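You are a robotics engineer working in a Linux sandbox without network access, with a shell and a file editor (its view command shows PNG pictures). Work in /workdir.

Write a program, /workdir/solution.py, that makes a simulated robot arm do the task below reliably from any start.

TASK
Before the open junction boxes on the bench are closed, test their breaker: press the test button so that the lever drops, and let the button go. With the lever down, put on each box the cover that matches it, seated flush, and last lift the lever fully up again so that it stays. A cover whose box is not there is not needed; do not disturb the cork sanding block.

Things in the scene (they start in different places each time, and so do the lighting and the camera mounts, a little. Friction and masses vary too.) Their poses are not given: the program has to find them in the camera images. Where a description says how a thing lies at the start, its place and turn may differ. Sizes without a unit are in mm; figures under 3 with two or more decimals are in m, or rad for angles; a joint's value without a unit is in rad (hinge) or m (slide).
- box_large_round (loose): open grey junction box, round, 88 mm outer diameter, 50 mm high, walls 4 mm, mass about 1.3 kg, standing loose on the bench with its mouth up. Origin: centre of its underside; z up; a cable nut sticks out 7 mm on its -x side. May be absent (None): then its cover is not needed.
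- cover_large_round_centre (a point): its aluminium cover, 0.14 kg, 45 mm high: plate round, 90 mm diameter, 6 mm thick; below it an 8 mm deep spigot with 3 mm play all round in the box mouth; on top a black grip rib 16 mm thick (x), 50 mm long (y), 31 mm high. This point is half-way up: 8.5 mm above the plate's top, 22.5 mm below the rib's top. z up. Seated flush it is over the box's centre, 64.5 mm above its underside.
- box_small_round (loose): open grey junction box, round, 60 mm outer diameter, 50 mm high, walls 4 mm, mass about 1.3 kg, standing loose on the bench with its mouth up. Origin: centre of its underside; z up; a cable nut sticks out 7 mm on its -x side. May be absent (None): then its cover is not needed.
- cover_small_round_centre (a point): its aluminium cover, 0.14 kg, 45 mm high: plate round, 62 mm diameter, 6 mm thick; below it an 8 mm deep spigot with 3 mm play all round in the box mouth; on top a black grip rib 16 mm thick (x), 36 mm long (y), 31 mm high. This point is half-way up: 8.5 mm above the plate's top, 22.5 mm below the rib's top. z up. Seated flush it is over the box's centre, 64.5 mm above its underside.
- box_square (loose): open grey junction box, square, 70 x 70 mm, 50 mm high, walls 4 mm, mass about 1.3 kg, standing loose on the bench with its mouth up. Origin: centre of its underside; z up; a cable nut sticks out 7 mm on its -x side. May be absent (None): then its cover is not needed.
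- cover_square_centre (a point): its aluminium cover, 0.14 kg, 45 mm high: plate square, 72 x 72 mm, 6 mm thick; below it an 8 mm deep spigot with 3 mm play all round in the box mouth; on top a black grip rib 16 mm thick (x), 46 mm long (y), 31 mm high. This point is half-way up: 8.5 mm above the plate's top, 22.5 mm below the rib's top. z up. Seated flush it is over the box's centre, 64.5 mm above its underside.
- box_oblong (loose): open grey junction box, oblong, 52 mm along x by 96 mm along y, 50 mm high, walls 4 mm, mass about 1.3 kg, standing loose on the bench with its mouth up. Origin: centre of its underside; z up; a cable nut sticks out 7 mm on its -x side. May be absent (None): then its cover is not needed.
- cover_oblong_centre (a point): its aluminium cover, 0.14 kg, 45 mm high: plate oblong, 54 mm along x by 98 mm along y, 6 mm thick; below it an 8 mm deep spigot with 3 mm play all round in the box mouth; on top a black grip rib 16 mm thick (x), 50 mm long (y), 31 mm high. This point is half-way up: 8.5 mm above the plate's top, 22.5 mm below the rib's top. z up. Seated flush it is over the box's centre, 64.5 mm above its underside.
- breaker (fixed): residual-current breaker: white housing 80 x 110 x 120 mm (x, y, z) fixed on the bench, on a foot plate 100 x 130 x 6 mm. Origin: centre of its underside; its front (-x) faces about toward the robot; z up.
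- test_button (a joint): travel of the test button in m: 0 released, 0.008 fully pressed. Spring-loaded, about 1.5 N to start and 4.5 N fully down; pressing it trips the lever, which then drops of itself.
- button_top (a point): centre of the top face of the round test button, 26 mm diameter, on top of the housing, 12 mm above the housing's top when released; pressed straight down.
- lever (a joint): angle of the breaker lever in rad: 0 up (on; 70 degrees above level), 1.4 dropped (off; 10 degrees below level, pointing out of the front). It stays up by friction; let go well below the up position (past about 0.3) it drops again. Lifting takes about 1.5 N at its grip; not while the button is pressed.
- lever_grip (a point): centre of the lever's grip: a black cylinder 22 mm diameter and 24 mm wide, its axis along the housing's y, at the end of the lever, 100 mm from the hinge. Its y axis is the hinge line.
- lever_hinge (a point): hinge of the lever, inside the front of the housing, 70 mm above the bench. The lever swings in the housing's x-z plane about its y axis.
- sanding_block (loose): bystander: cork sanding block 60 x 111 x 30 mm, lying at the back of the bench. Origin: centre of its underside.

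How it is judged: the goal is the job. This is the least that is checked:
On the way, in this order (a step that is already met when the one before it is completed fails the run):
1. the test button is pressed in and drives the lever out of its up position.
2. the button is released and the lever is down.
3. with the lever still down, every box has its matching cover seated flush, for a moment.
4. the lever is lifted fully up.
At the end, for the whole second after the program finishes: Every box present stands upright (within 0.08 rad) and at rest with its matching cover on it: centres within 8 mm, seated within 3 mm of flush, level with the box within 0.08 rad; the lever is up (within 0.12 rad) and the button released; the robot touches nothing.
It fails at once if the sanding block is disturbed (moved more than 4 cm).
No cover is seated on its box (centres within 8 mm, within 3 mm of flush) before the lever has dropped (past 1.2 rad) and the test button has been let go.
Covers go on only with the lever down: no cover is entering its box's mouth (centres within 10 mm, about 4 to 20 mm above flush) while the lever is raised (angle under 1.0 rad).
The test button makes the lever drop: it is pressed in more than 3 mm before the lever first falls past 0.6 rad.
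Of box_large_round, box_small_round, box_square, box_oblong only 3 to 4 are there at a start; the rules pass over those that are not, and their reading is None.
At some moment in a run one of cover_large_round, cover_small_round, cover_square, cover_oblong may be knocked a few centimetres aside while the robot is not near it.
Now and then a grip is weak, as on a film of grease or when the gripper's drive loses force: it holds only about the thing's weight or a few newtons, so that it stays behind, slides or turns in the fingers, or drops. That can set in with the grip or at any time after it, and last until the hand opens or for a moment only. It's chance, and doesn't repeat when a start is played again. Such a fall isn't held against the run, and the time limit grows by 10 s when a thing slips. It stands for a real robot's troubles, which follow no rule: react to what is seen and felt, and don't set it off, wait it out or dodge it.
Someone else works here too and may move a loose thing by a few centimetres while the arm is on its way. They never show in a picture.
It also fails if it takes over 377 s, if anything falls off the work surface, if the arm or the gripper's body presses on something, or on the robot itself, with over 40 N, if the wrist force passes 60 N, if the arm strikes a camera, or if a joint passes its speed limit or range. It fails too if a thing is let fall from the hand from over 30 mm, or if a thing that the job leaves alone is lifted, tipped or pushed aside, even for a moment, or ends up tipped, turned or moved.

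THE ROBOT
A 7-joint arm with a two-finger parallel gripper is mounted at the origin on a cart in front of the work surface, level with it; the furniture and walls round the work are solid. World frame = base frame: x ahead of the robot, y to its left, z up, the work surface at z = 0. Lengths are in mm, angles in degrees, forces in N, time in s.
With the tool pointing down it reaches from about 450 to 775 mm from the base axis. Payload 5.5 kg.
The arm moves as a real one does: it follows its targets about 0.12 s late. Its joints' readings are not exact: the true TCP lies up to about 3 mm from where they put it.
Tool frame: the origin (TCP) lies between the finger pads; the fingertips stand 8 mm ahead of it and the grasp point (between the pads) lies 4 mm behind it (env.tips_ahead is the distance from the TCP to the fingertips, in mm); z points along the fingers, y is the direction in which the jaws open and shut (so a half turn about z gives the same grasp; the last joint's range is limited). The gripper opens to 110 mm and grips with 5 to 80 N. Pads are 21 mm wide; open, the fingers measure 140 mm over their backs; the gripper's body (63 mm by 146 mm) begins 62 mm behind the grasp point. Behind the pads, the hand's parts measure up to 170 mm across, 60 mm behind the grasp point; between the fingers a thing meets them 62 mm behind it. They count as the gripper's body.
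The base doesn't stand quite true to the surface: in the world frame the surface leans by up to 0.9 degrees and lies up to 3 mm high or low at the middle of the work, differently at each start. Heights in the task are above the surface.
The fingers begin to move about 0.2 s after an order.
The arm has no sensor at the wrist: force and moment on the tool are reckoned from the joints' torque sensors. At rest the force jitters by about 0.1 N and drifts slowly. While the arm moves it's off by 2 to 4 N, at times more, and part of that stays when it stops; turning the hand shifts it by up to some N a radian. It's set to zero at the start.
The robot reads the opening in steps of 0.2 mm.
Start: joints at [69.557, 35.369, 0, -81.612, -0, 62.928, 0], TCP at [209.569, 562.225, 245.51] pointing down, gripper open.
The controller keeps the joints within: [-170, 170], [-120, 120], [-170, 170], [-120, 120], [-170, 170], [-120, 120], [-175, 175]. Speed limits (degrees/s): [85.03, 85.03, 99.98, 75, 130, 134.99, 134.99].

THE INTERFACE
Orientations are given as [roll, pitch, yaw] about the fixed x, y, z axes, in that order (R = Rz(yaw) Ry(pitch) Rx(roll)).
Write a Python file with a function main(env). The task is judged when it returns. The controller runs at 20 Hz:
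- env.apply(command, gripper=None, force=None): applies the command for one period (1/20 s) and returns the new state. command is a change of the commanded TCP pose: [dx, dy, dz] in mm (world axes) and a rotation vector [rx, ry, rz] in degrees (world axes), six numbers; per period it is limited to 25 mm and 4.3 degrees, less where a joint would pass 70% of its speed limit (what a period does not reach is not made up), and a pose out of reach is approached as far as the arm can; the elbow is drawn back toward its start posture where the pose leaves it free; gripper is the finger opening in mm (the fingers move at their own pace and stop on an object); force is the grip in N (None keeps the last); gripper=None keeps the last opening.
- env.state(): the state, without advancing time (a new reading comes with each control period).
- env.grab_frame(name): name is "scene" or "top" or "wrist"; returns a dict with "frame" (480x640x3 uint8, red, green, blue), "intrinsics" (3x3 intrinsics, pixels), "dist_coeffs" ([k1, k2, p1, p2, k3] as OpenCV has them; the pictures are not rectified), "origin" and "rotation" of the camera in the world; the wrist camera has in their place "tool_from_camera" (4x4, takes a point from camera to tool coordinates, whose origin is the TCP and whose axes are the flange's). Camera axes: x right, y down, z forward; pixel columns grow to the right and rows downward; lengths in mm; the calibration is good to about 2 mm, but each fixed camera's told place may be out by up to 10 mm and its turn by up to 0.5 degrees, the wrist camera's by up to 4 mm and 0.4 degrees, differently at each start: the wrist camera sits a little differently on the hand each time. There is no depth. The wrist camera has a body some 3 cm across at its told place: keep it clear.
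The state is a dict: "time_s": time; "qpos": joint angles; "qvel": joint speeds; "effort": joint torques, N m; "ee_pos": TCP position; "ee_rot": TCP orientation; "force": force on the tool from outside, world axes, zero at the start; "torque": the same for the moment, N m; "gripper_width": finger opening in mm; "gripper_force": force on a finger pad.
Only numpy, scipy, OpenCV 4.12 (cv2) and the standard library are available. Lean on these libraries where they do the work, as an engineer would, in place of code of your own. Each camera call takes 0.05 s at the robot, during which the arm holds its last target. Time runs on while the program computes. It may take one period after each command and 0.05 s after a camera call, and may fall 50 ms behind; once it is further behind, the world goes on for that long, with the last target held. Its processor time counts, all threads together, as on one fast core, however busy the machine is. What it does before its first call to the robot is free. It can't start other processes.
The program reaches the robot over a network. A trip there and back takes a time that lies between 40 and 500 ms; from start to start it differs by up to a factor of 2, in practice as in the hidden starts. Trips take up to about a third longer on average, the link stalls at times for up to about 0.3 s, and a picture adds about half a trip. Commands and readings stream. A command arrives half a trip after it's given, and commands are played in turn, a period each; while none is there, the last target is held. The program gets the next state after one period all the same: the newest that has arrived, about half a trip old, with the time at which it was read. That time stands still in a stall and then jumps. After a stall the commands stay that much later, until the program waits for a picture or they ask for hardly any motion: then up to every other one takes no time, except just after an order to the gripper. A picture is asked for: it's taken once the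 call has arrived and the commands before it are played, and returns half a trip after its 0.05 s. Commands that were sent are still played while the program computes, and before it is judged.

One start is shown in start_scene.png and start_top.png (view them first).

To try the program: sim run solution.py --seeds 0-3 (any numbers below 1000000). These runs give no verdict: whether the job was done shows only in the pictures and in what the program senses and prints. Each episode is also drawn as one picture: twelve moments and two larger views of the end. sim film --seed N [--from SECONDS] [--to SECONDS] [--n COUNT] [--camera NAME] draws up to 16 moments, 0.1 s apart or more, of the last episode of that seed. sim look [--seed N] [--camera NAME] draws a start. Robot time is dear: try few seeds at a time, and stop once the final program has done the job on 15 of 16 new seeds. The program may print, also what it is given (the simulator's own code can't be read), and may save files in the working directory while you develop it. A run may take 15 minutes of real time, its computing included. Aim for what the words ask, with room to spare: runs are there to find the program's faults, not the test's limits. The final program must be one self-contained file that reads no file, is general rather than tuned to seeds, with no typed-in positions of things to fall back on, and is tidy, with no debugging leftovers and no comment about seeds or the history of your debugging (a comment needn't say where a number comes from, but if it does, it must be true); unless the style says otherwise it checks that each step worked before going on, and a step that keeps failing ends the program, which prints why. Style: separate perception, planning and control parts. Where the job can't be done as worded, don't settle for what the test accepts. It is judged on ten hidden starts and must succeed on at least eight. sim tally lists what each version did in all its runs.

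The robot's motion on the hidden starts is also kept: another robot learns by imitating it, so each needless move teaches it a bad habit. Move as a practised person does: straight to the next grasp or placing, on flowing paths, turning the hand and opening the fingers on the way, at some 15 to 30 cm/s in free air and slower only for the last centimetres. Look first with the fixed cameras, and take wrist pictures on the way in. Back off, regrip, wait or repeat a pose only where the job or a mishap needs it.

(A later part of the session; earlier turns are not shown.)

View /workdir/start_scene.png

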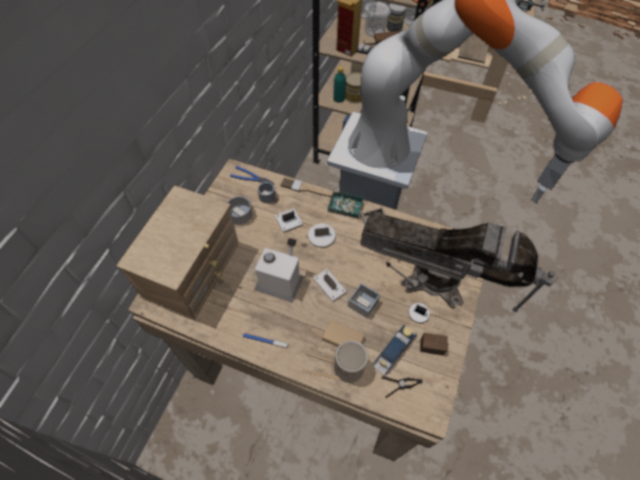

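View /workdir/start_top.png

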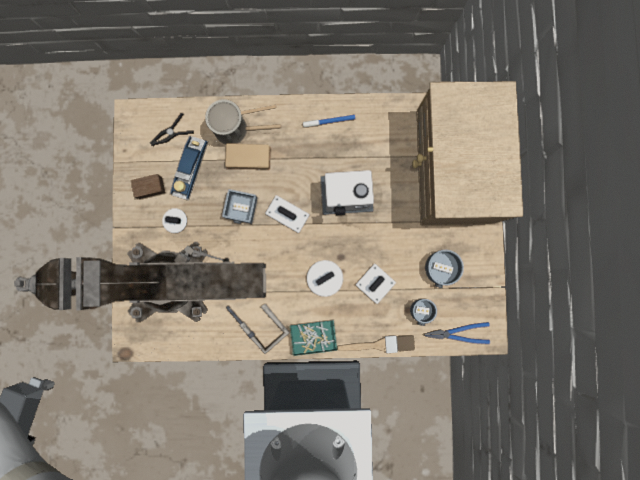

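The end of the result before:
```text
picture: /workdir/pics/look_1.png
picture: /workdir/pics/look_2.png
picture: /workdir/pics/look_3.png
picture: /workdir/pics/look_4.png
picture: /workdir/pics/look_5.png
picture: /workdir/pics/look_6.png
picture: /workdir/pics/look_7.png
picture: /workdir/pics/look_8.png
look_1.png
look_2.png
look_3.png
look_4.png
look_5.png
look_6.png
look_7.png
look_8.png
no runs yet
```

```bash
cd /workdir; python3 -c "
import cv2,numpy as np
ims=[cv2.imread(f'pics/look_{i}.png') for i in range(1,9)]
print([i.shape for i in ims])
cv2.imwrite('m.png',np.vstack([np.hstack(ims[0:2]),np.hstack(ims[2:4]),np.hstack(ims[4:6]),np.hstack(ims[6:8])]))"
```

View /workdir/m.png

```text
[(480, 640, 3), (480, 640, 3), (480, 640, 3), (480, 640, 3), (480, 640, 3), (480, 640, 3), (480, 640, 3), (480, 640, 3)]
```

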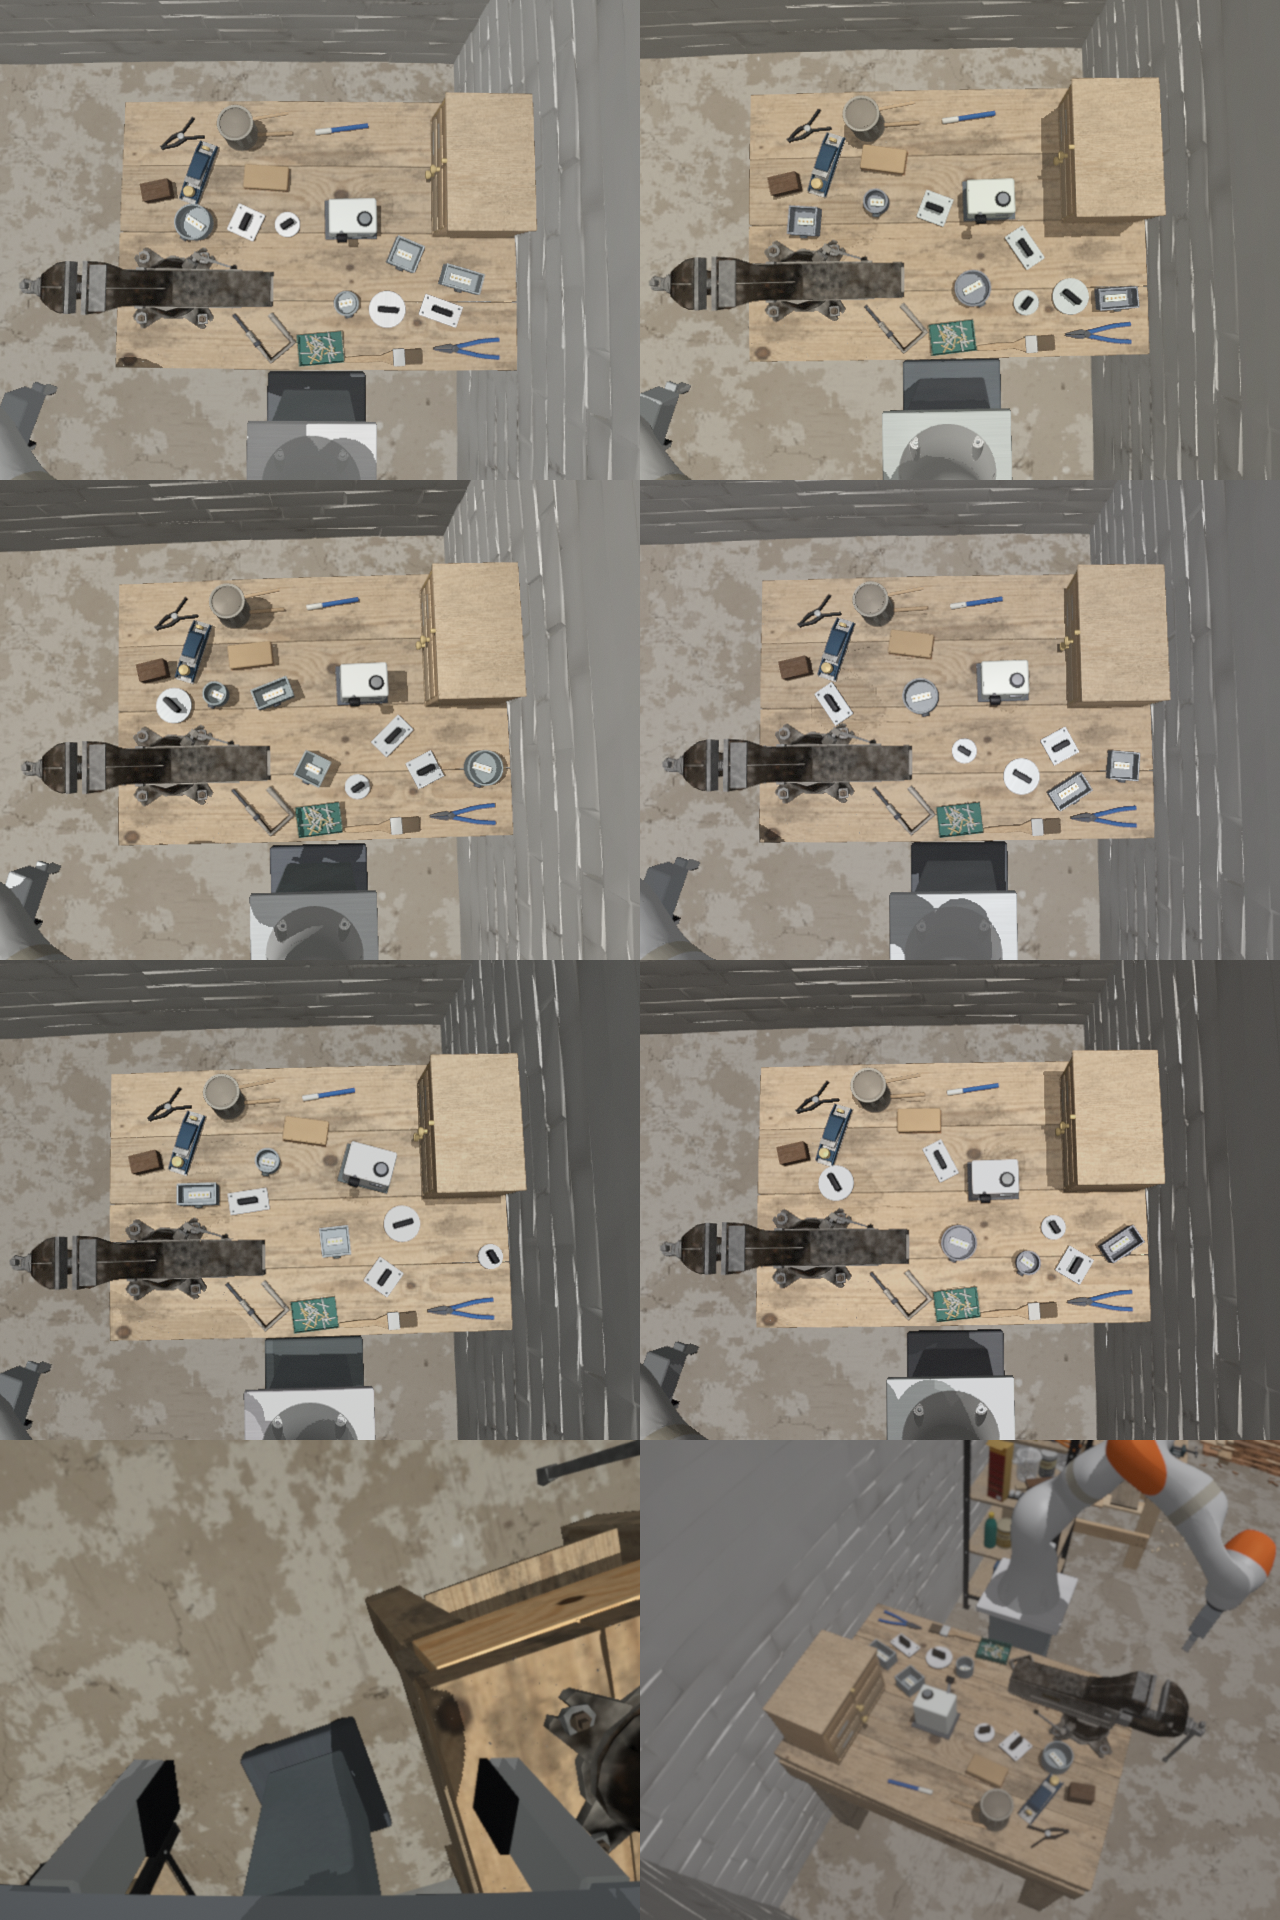

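```bash
cd /workdir; mkdir -p data; cat > probe0.py <<'E'
import pickle,time,numpy as np,glob
def main(env):
    np.set_printoptions(precision=3,suppress=True)
    d={'state':env.state()}
    for n in ('top','scene','wrist'):
        d[n]=env.grab_frame(n)
        print(n,{k:np.array(v) for k,v in d[n].items() if k!='frame'}, env.state()['time_s'])
    print(d['state'],env.tips_ahead,[a for a in dir(env) if a[0]!='_'])
    k=len(glob.glob('/workdir/data/s*.pkl'))
    pickle.dump(d,open(f'/workdir/data/s{k}.pkl','wb'))
E
time sim run probe0.py --seeds 0; ls data
```

```text
seed 0: ran (2.57 s)
  peaks (forces smoothed over 0.04 s; joint_speed as a share of its limit): {'wrist_N': 0.02, 'joint_speed': 0.0}
  printed:
    top {'intrinsics': array([[571.914,   0.   , 326.847],
           [  0.   , 571.914, 234.972],
           [  0.   ,   0.   ,   1.   ]]), 'dist_coeffs': array([-0.074,  0.   ,  0.   ,  0.   ,  0.   ]), 'origin': array([ 499.863,  -44.429, 1432.874]), 'rotation': array([-175.233,    0.399,  -90.01 ])} 0.2667
    scene {'intrinsics': array([[445.457,   0.   , 312.685],
           [  0.   , 445.457, 245.137],
           [  0.   ,   0.   ,   1.   ]]), 'dist_coeffs': array([-0.107,  0.   ,  0.   ,  0.   ,  0.   ]), 'origin': array([1244.276,  226.028, 1246.857]), 'rotation': array([-146.926,   -0.117,  113.213])} 0.7167
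    wrist {'intrinsics': array([[424.818,   0.   , 321.601],
           [  0.   , 424.818, 245.852],
           [  0.   ,   0.   ,   1.   ]]), 'dist_coeffs': array([-0.052,  0.   ,  0.   ,  0.   ,  0.   ]), 'tool_from_camera': array([[   0.001,    0.95 ,    0.313,  -81.786],
           [  -1.   ,    0.001,    0.001,   -0.465],
           [   0.001,   -0.313,    0.95 , -129.831],
           [   0.   ,    0.   ,    0.   ,    1.   ]])} 1.1167
    {'time_s': 0.0, 'qpos': array([ 69.557,  35.369,   0.001, -81.612,  -0.   ,  62.927,   0.001]), 'qvel': array([-0.047, -0.03 , -0.037, -0.028,  0.013,  0.051,  0.003]), 'effort': array([ -0.23 , -60.485,  -0.61 ,  24.551,  -0.648,   0.041,   0.023]), 'ee_pos': array([209.569, 562.23 , 245.513]), 'ee_rot': array([ 180.   ,    0.092, -110.443]), 'force': array([0., 0., 0.]), 'torque': array([-0.003, -0.002, -0.004]), 'gripper_force': 0.0, 'gripper_width': 110.594} 8.0 ['Unreachable', 'apply', 'grab_frame', 'state', 'tips_ahead']
1 run
s0.pkl

real	0m2.785s
user	0m0.021s
sys	0m0.004s
```

```bash
cd /workdir; cat > probe0.py <<'E'
import pickle,time,numpy as np,glob
def main(env):
    d={'state':env.state()}
    for n in ('top','scene'):
        d[n]=env.grab_frame(n)
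    k=int(abs(d['top']['origin'][0])*1000)
    print(k,d['top']['origin'],d['top']['rotation'],env.state()['time_s'])
    pickle.dump(d,open(f'/workdir/data/t{k}.pkl','wb'))
E
sim run probe0.py --seeds 0-15 | grep -v -e peaks -e printed > p0.log; cat p0.log; python3 - <<'E'
import re,os
t=open('p0.log').read()
for s,k in re.findall(r'seed (\d+):.*\n\s+(\d+) ',t): os.rename(f'data/t{k}.pkl',f'data/s{s}_.pkl')
E
ls data pics
```

```text
seed 0: ran (2.16 s)
    499863 [ 499.86319152  -44.42877507 1432.87405176] [-175.2333037     0.39885326  -90.00971318] 0.7167
seed 1: ran (2.17 s)
    511992 [ 511.99233203  -40.4781289  1423.44237866] [-177.31519953   -0.2226389   -91.09438258] 0.7417
seed 2: ran (2.02 s)
    480257 [ 480.2579545   -66.2299623  1454.77024431] [-175.14279357    0.96179409  -91.71785301] 0.6333
seed 3: ran (2.07 s)
    477323 [ 477.32355221  -57.51423012 1445.82165861] [-175.32108933    0.32178457  -90.70446224] 0.6667
seed 4: ran (2.11 s)
    509829 [ 509.8299931   -40.26658863 1421.04905937] [-175.58189801   -0.47182728  -92.03113845] 0.7167
seed 5: ran (2.32 s)
    473410 [ 473.41033983  -63.22546233 1447.57577227] [-174.73273368    0.61453522  -91.2914199 ] 0.8917
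seed 6: ran (2.31 s)
    494564 [ 494.56403525  -66.07966942 1455.76366258] [-176.05094468    0.19987234  -88.54461839] 0.875
seed 7: ran (2.13 s)
    484648 [ 484.64864705  -52.13892931 1420.90525056] [-175.62200631   -0.80602764  -90.81225157] 0.7083
seed 8: ran (2.12 s)
    479329 [ 479.32977153  -38.21380996 1444.6078965 ] [-174.73722533   -0.78096066  -91.73075383] 0.6917
seed 9: ran (1.98 s)
    487746 [ 487.74666772  -39.3591483  1448.6282649 ] [-175.04435126    0.39488123  -89.50839007] 0.6
seed 10: ran (2.1 s)
    500757 [ 500.75708607  -58.94691297 1456.16399232] [-176.16167312   -0.21249646  -91.73793074] 0.6917
seed 11: ran (2.23 s)
    463453 [ 463.45351966  -39.13406408 1418.49362179] [-173.89465605   -0.30237483  -89.37589193] 0.7583
seed 12: ran (1.99 s)
    461177 [ 461.17706142  -41.36720106 1452.28557831] [-174.28593063   -0.45465893  -88.71564149] 0.5917
seed 13: ran (1.92 s)
    509191 [ 509.19146344  -63.06303952 1433.22752896] [-176.56058187    1.19813643  -91.1398917 ] 0.5083
seed 14: ran (1.9 s)
    462313 [ 462.31358873  -37.29185824 1421.47109913] [-1.73655277e+02  9.02297073e-02 -9.11191467e+01] 0.5
seed 15: ran (2.04 s)
    474885 [ 474.88574373  -76.97849858 1419.60789651] [-174.85037302    1.65983974  -90.26803241] 0.6167
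16 run
data:
s0.pkl
s0_.pkl
s10_.pkl
s11_.pkl
s12_.pkl
s13_.pkl
s14_.pkl
s15_.pkl
s1_.pkl
s2_.pkl
s3_.pkl
s4_.pkl
s5_.pkl
s6_.pkl
s7_.pkl
s8_.pkl
s9_.pkl

pics:
look_1.png
look_2.png
look_3.png
look_4.png
look_5.png
look_6.png
look_7.png
look_8.png
```

```bash
cd /workdir; cat > dev.py <<'E'
import pickle,numpy as np,cv2
from scipy.spatial.transform import Rotation as Ro
np.set_printoptions(precision=2,suppress=True,linewidth=150)
def load(s): return pickle.load(open(f'data/s{s}_.pkl','rb'))
def proj(c,P):
    R=Ro.from_euler('xyz',c['rotation'],degrees=True).as_matrix()
    q=(np.asarray(P,float)-c['origin'])@R
    x=q[...,:2]/q[...,2:]
    x=x*(1+c['dist_coeffs'][0]*(x**2).sum(-1,keepdims=True))
    K=c['intrinsics'];return x*K[0,0]+K[:2,2]
def ortho(c,z,x0=250,x1=900,y0=-600,y1=560,r=1.0):
    X,Y=np.meshgrid(np.arange(x1,x0,-r),np.arange(y1,y0,-r),indexing='ij')
    uv=proj(c,np.dstack([X,Y,X*0+z])).astype(np.float32)
    return cv2.remap(c['frame'],uv[...,0],uv[...,1],cv2.INTER_CUBIC)[...,::-1]
def ray(c,uv):
    R=Ro.from_euler('xyz',c['rotation'],degrees=True).as_matrix()
    x=cv2.undistortPoints(np.array([[uv]],float),c['intrinsics'],np.array(c['dist_coeffs']))[0,0]
    d=R@np.r_[x,1];return c['origin'],d/np.linalg.norm(d)
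def tri(*rs):
    A=sum(np.eye(3)-np.outer(d,d) for o,d in rs);b=sum((np.eye(3)-np.outer(d,d))@o for o,d in rs)
    return np.linalg.solve(A,b)
E
python3 - <<'E'
from dev import *
d=load(0)
cv2.imwrite('m.png',np.vstack([cv2.resize(d['top']['frame'][60:400,0:560,::-1],None,fx=3,fy=3,interpolation=cv2.INTER_CUBIC),cv2.resize(d['scene']['frame'][140:480,60:620,::-1],None,fx=3,fy=3,interpolation=cv2.INTER_CUBIC)]))
ims=[ortho(load(s)['top'],30,330,800,-560,440,1.5) for s in range(16)]
cv2.imwrite('m2.png',np.vstack([np.hstack(ims[i:i+3]) for i in range(1,16,3)]))
E
```

View /workdir/m.png

View /workdir/m2.png

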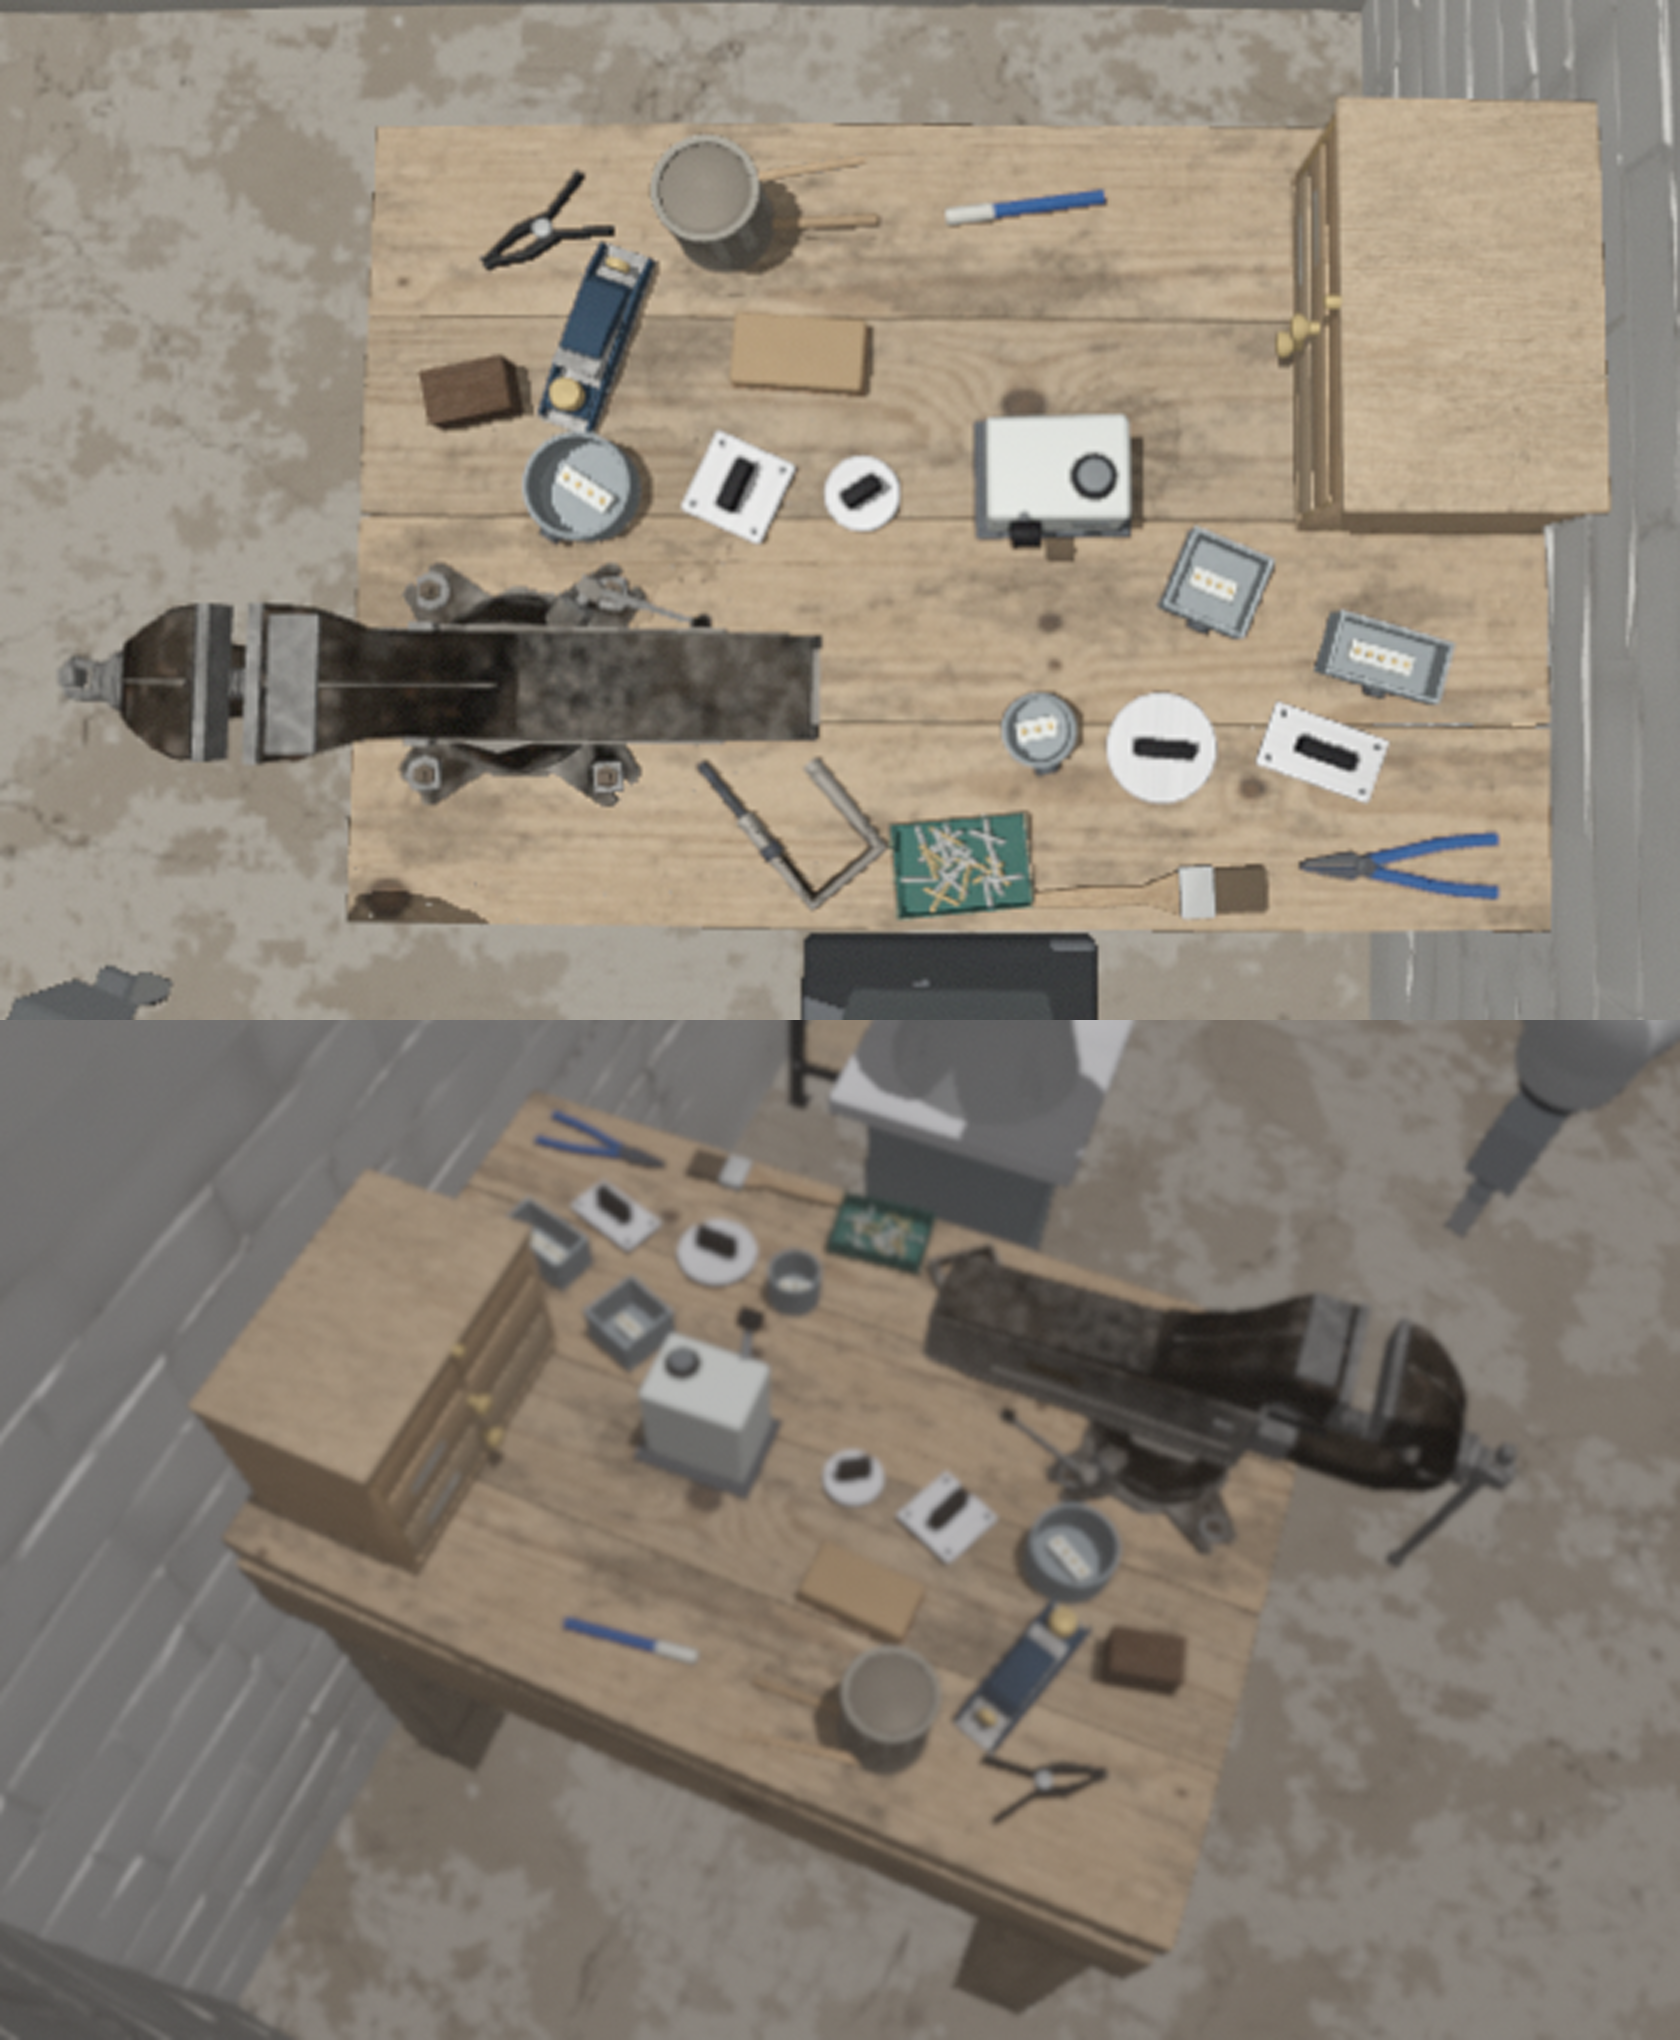

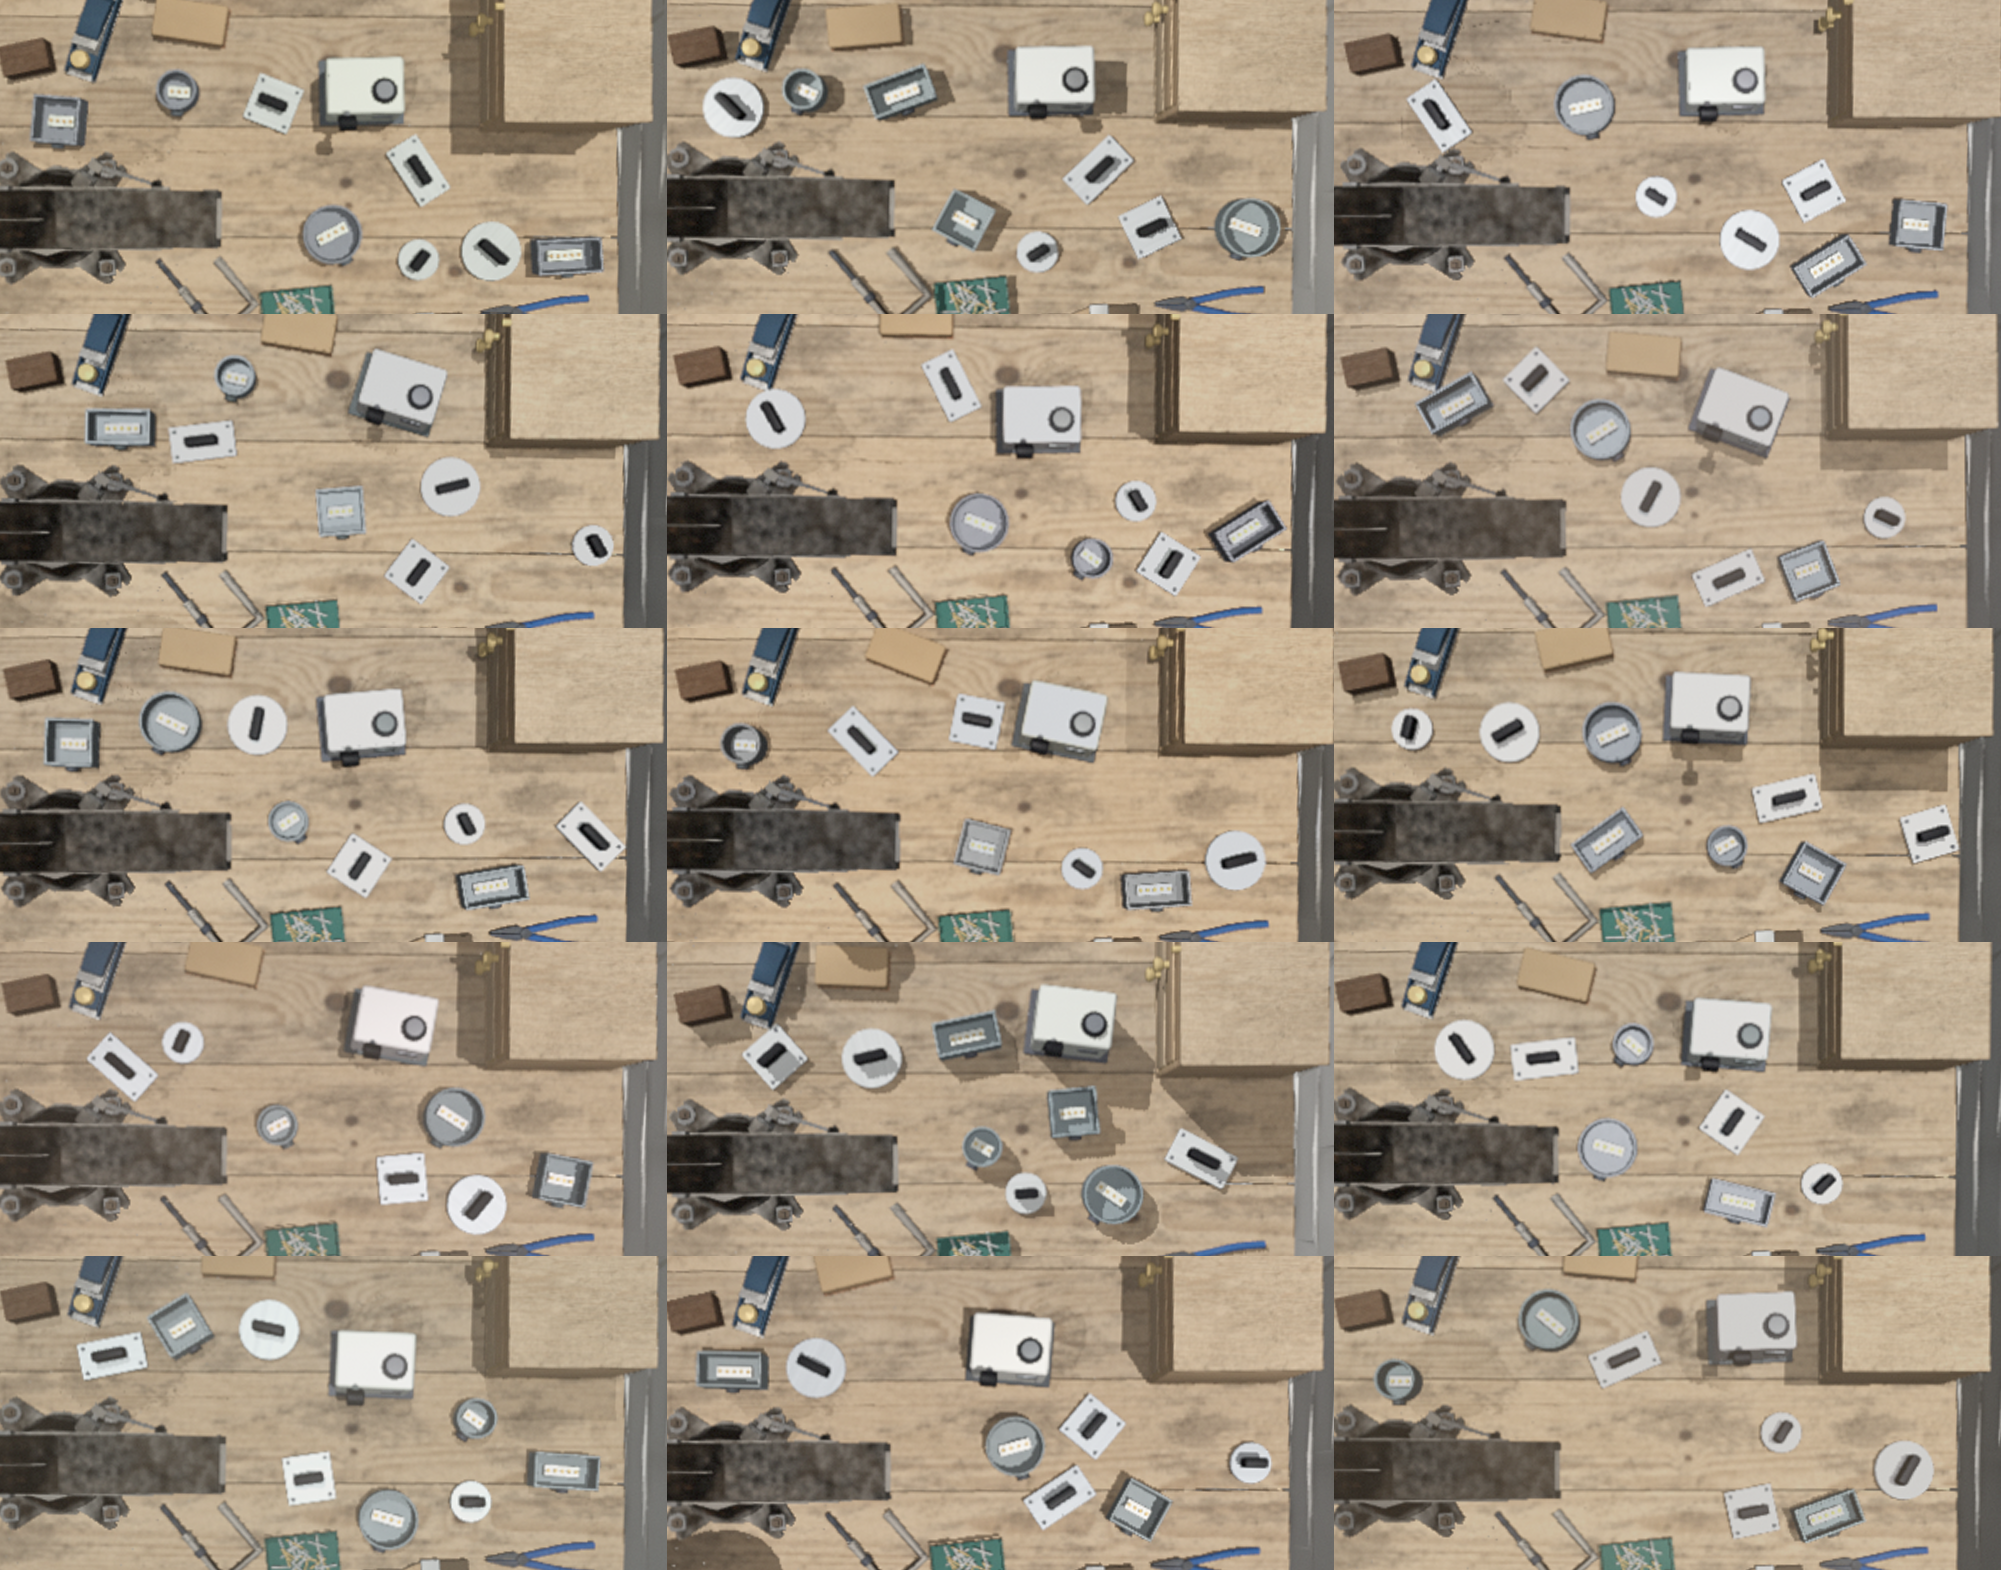

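```bash
cd /workdir; python3 - <<'E'
from dev import *
d=load(0)
def T(n,a,b):
    r1=ray(d['top'],(a[0]/3-.33,a[1]/3+60-.33));r2=ray(d['scene'],(b[0]/3+60-.33,(b[1]-1020)/3+140-.33))
    p=tri(r1,r2);print(n,p,np.linalg.norm(np.cross(p-r1[0],r1[1])))
T('vise tail +x',(820,637),(930,1325))
T('vise tail -x',(818,738),(955,1260))
T('vise jaw +x',(318,616),(1298,1375))
T('vise jaw -x',(318,752),(1318,1297))
T('vise jaw2 +x',(195,606),(1383,1410))
T('vise screw',(75,678),(1497,1465))
T('vise handle ball',(702,622),(1008,1415))
T('vise handle hub',(600,595),(1085,1465))
T('cab near left',(1342,512),(530,1230))
T('cab near right',(1608,512),(370,1172))
T('cab far left',(1338,98),(365,1478))
T('knob',(1285,345),(495,1440))
T('knob',(1300,328),(480,1402))
T('button',(1094,475),(682,1360))
T('grip',(1025,533),(750,1320))
T('brk',(988,418),(738,1428))
T('brk',(1128,416),(642,1393))
T('plane knob',(567,393),(1063,1620))
T('can',(705,188),(888,1695))
T('bench',(1550,930),(535,1092))
T('bench',(378,128),(1168,1948))
T('cover',(1163,748),(716,1240))
E
```

```text
vise tail +x [521.04  90.94 165.57] 7.590163683498554
vise tail -x [447.46  90.27 179.85] 7.352265589977582
vise jaw +x [533.09 414.09 297.46] 5.34428423044617
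vise jaw -x [441.69 415.21 292.75] 6.940769445277158
vise jaw2 +x [540.4  492.08 302.99] 0.6452801492928254
vise screw [490.74 624.86 213.95] 2.126153269499523
vise handle ball [535.04 191.21  80.47] 5.58282975437355
vise handle hub [556.13 276.96  73.29] 8.031517359512778
cab near left [ 608.83 -287.88  227.39] 3.134292144277861
cab near right [ 607.52 -475.61  227.01] 6.031444277676203
cab far left [ 905.51 -287.68  237.54] 5.0199792485870045
knob [ 758.06 -275.15   66.73] 5.239142527557268
knob [ 757.75 -275.73  141.33] 3.425938264904797
button [ 643.38 -115.58  150.9 ] 4.778820748769271
grip [597.01 -63.33 187.54] 4.356656210365667
brk [687.78 -36.4  145.04] 4.261275033979965
brk [ 688.47 -139.97  142.46] 7.1100711361437
plane knob [719.76 305.15  71.62] 5.837761366222134
can [870.57 183.35 134.15] 4.112043852050437
bench [ 283.19 -495.46   17.44] 5.41983684440718
bench [955.17 481.99  32.72] 4.328117420458181
cover [ 435.46 -175.1    59.9 ] 4.377691380077343
```

```bash
cd /workdir; python3 - <<'E'
from dev import *
d=load(0)
def P(n,a,z):
    o,r=ray(d['top'],(a[0]/3-.33,a[1]/3+60-.33));print(n,o+r*(z-o[2])/r[2])
P('button',(1094,475),132);P('grip',(1025,533),170)
for a in [(988,418),(1128,416),(1130,520),(988,520)]:P('brk',a,120)
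P('cov large',(1161,748),14);P('cov obl',(1322,752),14);P('cov sq',(738,487),14);P('cov small',(862,493),14)
P('box large',(580,485),50);P('box small',(1041,731),50);P('sq',(1219,583),50);P('obl',(1388,657),50)
for n,a,z in[('tail',(820,637),155),('tail',(818,738),155),('jaw',(318,616),280),('jaw',(318,752),280),('cab',(1342,512),210),('knob',(1278,345),50),('cabfoot',(1297,527),0),('bench',(1550,930),0),('bench',(348,920),0)]:P(n,a,z)
# wall: floor junction seen by both cameras
for s in range(4):
    d=load(s)
    cv2.imwrite(f'w{s}.png',np.hstack([d['top']['frame'],d['scene']['frame']])[...,::-1])
cv2.imwrite('m.png',cv2.resize(np.vstack([cv2.imread(f'w{s}.png') for s in (1,2)]),None,fx=1.5,fy=1.5))
E
rm w?.png
```

View /workdir/m.png

```text
button [ 647.24 -121.18  132.  ]
grip [599.89 -67.75 170.  ]
brk [692.95 -40.32 120.  ]
brk [ 694.42 -148.43  120.  ]
brk [ 613.81 -149.34  120.  ]
brk [613.89 -40.28 120.  ]
cov large [ 434.86 -182.08   14.  ]
cov obl [ 431.22 -314.8    14.  ]
cov sq [650.88 168.42  14.  ]
cov small [645.73  64.87  14.  ]
box large [648.88 292.47  50.  ]
box small [450.18 -82.46  50.  ]
sq [ 568.8  -226.46   50.  ]
obl [ 508.9  -362.45   50.  ]
tail [523.51  84.74 155.  ]
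tail [448.68  85.75 155.  ]
jaw [534.78 415.45 280.  ]
jaw [442.69 412.97 280.  ]
cab [ 611.65 -294.4   210.  ]
knob [ 763.4  -277.21   50.  ]
cabfoot [ 618.23 -299.17    0.  ]
bench [ 282.36 -506.37    0.  ]
bench [289.07 495.35   0.  ]
```

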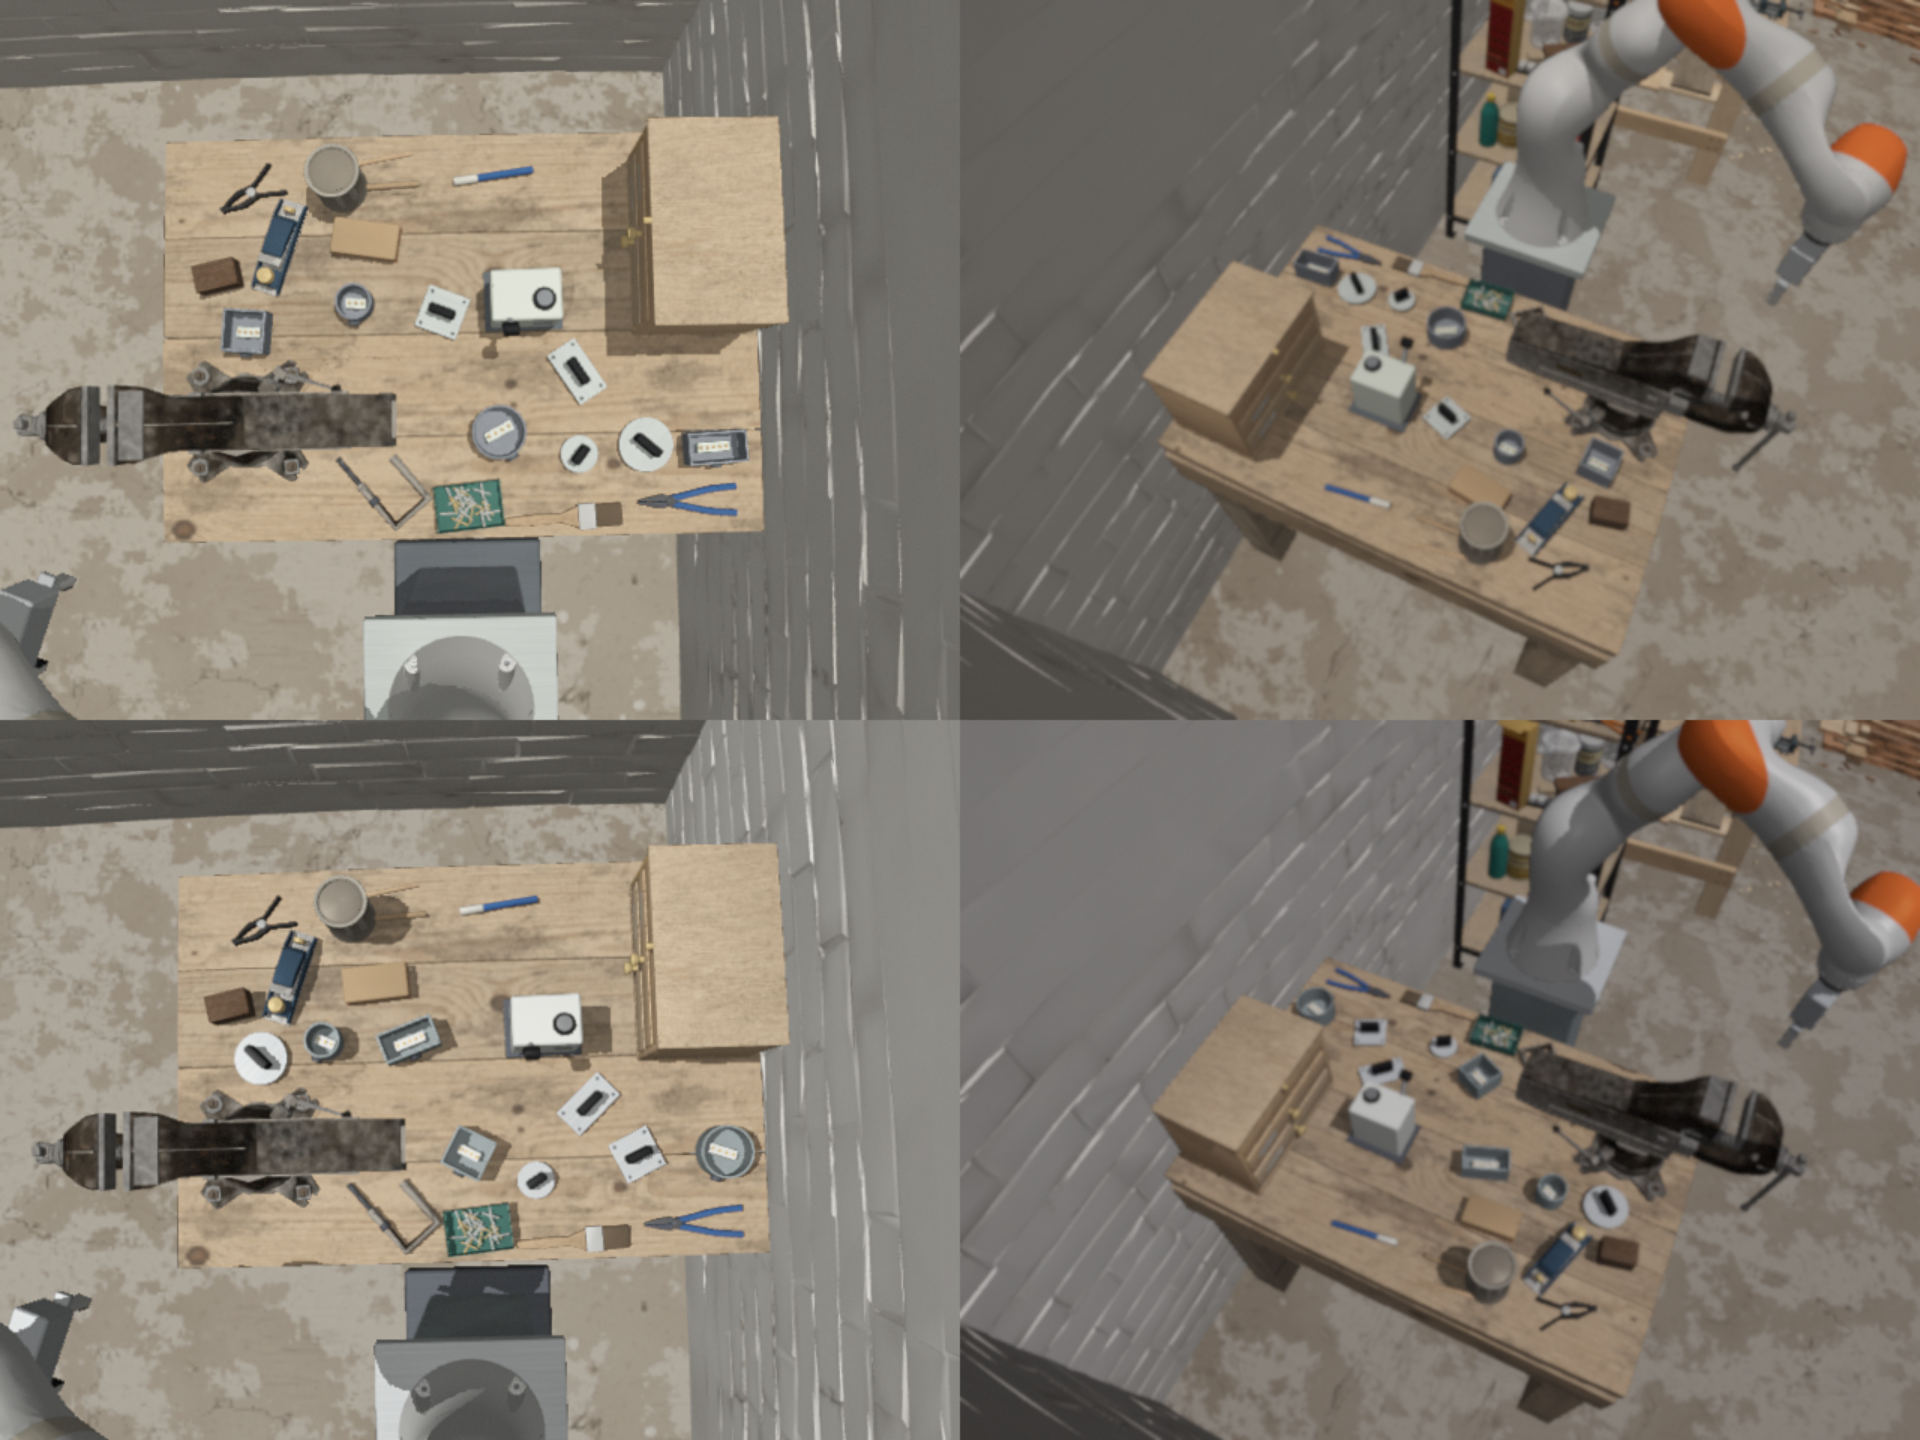

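```bash
cd /workdir; python3 - <<'E'
from dev import *
d=load(1)
for h in(-700,-750,-800,-850,-900):
    out=[]
    for c,a in[('top',(663,75)),('top',(680,650)),('scene',(1163-960,668)),('scene',(1455-960,232))]:
        o,r=ray(d[c],(a[0]/1.5,a[1]/1.5));out.append((o+r*(h-o[2])/r[2])[:2])
    print(h,*out)
E
cat > probe1.py <<'E'
import pickle,numpy as np
from scipy.spatial.transform import Rotation as Ro
def main(env):
    np.set_printoptions(precision=1,suppress=True,linewidth=150)
    s=env.state(); cur=np.r_[s['ee_pos'],s['ee_rot'][2]%360]; log=[];pics=[]
    env.apply(np.r_[0,0,0,(Ro.from_euler('xyz',[180,0,cur[3]],degrees=True)*Ro.from_euler('xyz',s['ee_rot'],degrees=True).inv()).as_rotvec(degrees=True)])
    def step(p,**k):
        d=p-cur; cur[:]=p
        s=env.apply([*d[:3],0,0,d[3]],**k); log.append((p.copy(),s)); return s
    def go(p,T,**k):
        a=cur.copy();p=np.array(p,float);n=int(T*20)
        for i in range(1,n+1):
            t=i/n; step(a+(p-a)*(10*t**3-15*t**4+6*t**5),**k)
    def pic(n):
        go(cur,.2); f=env.grab_frame('wrist'); s=env.state(); pics.append((n,f,s,cur.copy())); print(n,s['time_s'],s['ee_pos'],s['ee_rot'],cur,s['force'],s['gripper_width'],s['gripper_force'])
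    def push(lim,maxd,v=5):
        f0=np.array(env.state()['force'])
        for i in range(int(maxd/v*20)):
            s=step(cur-[0,0,v/20,0])
            if s['force'][2]-f0[2]>lim:break
        print('push',cur,s['ee_pos'],s['force']-f0)
    pic('start')
    go([300,480,350,240],1.2,gripper=0,force=20)
    go([645,-117,330,240],2.8); pic('brk high')
    go([645,-117,220,240],1); pic('brk')
    go([645,-117,152,240],1); push(10,32); pic('pressed'); go([645,-117,220,240],1); pic('released')
    go([434,-178,200,270],1.5,gripper=44); pic('cover hi')
    go([434,-178,130,270],1); pic('cover')
    go([434,-178,33,270],1.2); pic('at cover'); go(cur,1,gripper=0,force=30); pic('gripped')
    go([434,-178,220,270],1.4); pic('held')
    go([648,220,220,270],2.4); pic('box hi')
    go([648,220,160,270],.8); pic('box')
    go([648,295,160,270],1); pic('box above')
    go([648,295,95,270],1); push(12,40); pic('placed'); go(cur,.8,gripper=44); pic('open')
    go([648,295,200,270],1); pic('after')
    go([650,170,200,250],1.2); pic('sq cover')
    go([560,-160,220,270],2);pic('boxes')
    go([500,-300,180,270],1.5);pic('boxes2')
    go([520,-65,220,180],2);pic('lever')
    pickle.dump((log,pics),open('/workdir/data/probe1.pkl','wb'))
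E
sim run probe1.py --seeds 0
```

```text
-700 [1310.25 -503.91] [-133.54 -505.41] [1356.43 -495.88] [-459.67 -419.05]
-750 [1329.05 -514.82] [-148.74 -516.36] [1358.48 -515.37] [-504.61 -436.55]
-800 [1347.84 -525.74] [-163.94 -527.31] [1360.53 -534.85] [-549.56 -454.04]
-850 [1366.64 -536.65] [-179.14 -538.26] [1362.58 -554.33] [-594.51 -471.54]
-900 [1385.43 -547.56] [-194.34 -549.2 ] [1364.63 -573.82] [-639.46 -489.03]
seed 0: ran (47.75 s, 0.05 s of it while the program computed)
  peaks (forces smoothed over 0.04 s; joint_speed as a share of its limit): {'wrist_N': 49.91, 'joint_speed': 0.7}
  printed:
    start 0.55 [209.6 562.2 245.5] [-180.    -0.  -110.4] [209.6 562.2 245.5 249.6] [-0.2 -0.8 -0.1] 110.594 0.0
    brk high 5.225 [ 645. -117.  330.] [ 180.   -0. -120.] [ 645. -117.  330.  240.] [-0.3  0.5 -1.3] 0.484 0.0
    brk 6.9083 [ 645. -117.  220.] [ 180.   -0. -120.] [ 645. -117.  220.  240.] [-0.1  1.  -0. ] 0.484 0.0
    push [ 645. -117.  133.  240.] [ 645.1 -116.9  135.4] [-4.4  1.3 10.3]
    pressed 12.35 [ 645.2 -117.   134.6] [-180.    0. -120.] [ 645. -117.  133.  240.] [-15.2   3.8  46.4] 0.484 23.513098708499456
    released 13.95 [ 645. -117.  220.] [-180.   -0. -120.] [ 645. -117.  220.  240.] [ 0.9 -0.5 -1.4] 0.484 0.0
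    cover hi 16.1667 [ 434. -178.  200.] [-180.   -0.  -90.] [ 434. -178.  200.  270.] [-2.9  1.7 -0.7] 44.044 0.0
    cover 17.85 [ 434. -178.  130.] [180.  -0. -90.] [ 434. -178.  130.  270.] [-4.6 -1.2 -2.1] 44.044 0.0
    at cover 19.7 [ 434. -178.   33.] [-180.   -0.  -90.] [ 434. -178.   33.  270.] [-3.3  0.6 -0.8] 44.044 0.0
    gripped 21.3 [ 434. -178.   33.] [-180.   -0.  -90.] [ 434. -178.   33.  270.] [-3.4  0.7  0.6] 15.972 29.982175827026367
    held 23.475 [ 434. -178.  220.] [180.  -0. -90.] [ 434. -178.  220.  270.] [-3.6  0.3 -2.4] 15.972 29.98133361339569
    box hi 26.675 [648.  220.  219.9] [180.  -0. -90.] [648. 220. 220. 270.] [-4.5 -1.1 -2.6] 15.972 29.98128890991211
    box 28.25 [648.  220.  159.9] [180.  -0. -90.] [648. 220. 160. 270.] [-4.2  0.6 -0.9] 15.972 29.98148649930954
    box above 30.1 [648.  295.  159.9] [180.  -0. -90.] [648. 295. 160. 270.] [-2.9  0.9 -1.6] 15.972 29.981457889080048
    push [648.  295.   84.2 270. ] [648.2 295.1  87.1] [-2.6 -0.7 13.5]
    placed 33.925 [648.5 295.6  85.6] [-179.9    0.1  -90. ] [648.  295.   84.2 270. ] [-9.9  3.1 28.6] 15.972 30.182783603668213
    open 35.325 [648.  295.   84.3] [-180.   -0.  -90.] [648.  295.   84.2 270. ] [-3.7  0.3  1.1] 44.044 0.0
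    after 36.9083 [648. 295. 200.] [-180.   -0.  -90.] [648. 295. 200. 270.] [-3.8  0.7 -0.8] 44.044 0.0
    sq cover 38.8083 [650. 170. 200.] [-180.   -0. -110.] [650. 170. 200. 250.] [-0.3  1.1 -0.6] 44.044 0.0
    boxes 41.425 [ 560. -160.  220.] [-180.   -0.  -90.] [ 560. -160.  220.  270.] [-2.   1.2 -0.8] 44.044 0.0
    boxes2 43.5917 [ 500. -300.  180.] [180.  -0. -90.] [ 500. -300.  180.  270.] [-2.9  2.  -0.4] 44.044 0.0
    lever 46.2917 [519.9 -66.7 219.7] [ 180.    -0.  -179.3] [520. -65. 220. 180.] [ 5.2 -5.2 -1. ] 44.044 0.0
seed 0 drawn, picture: /workdir/pics/film_18_0.png
1 run
```

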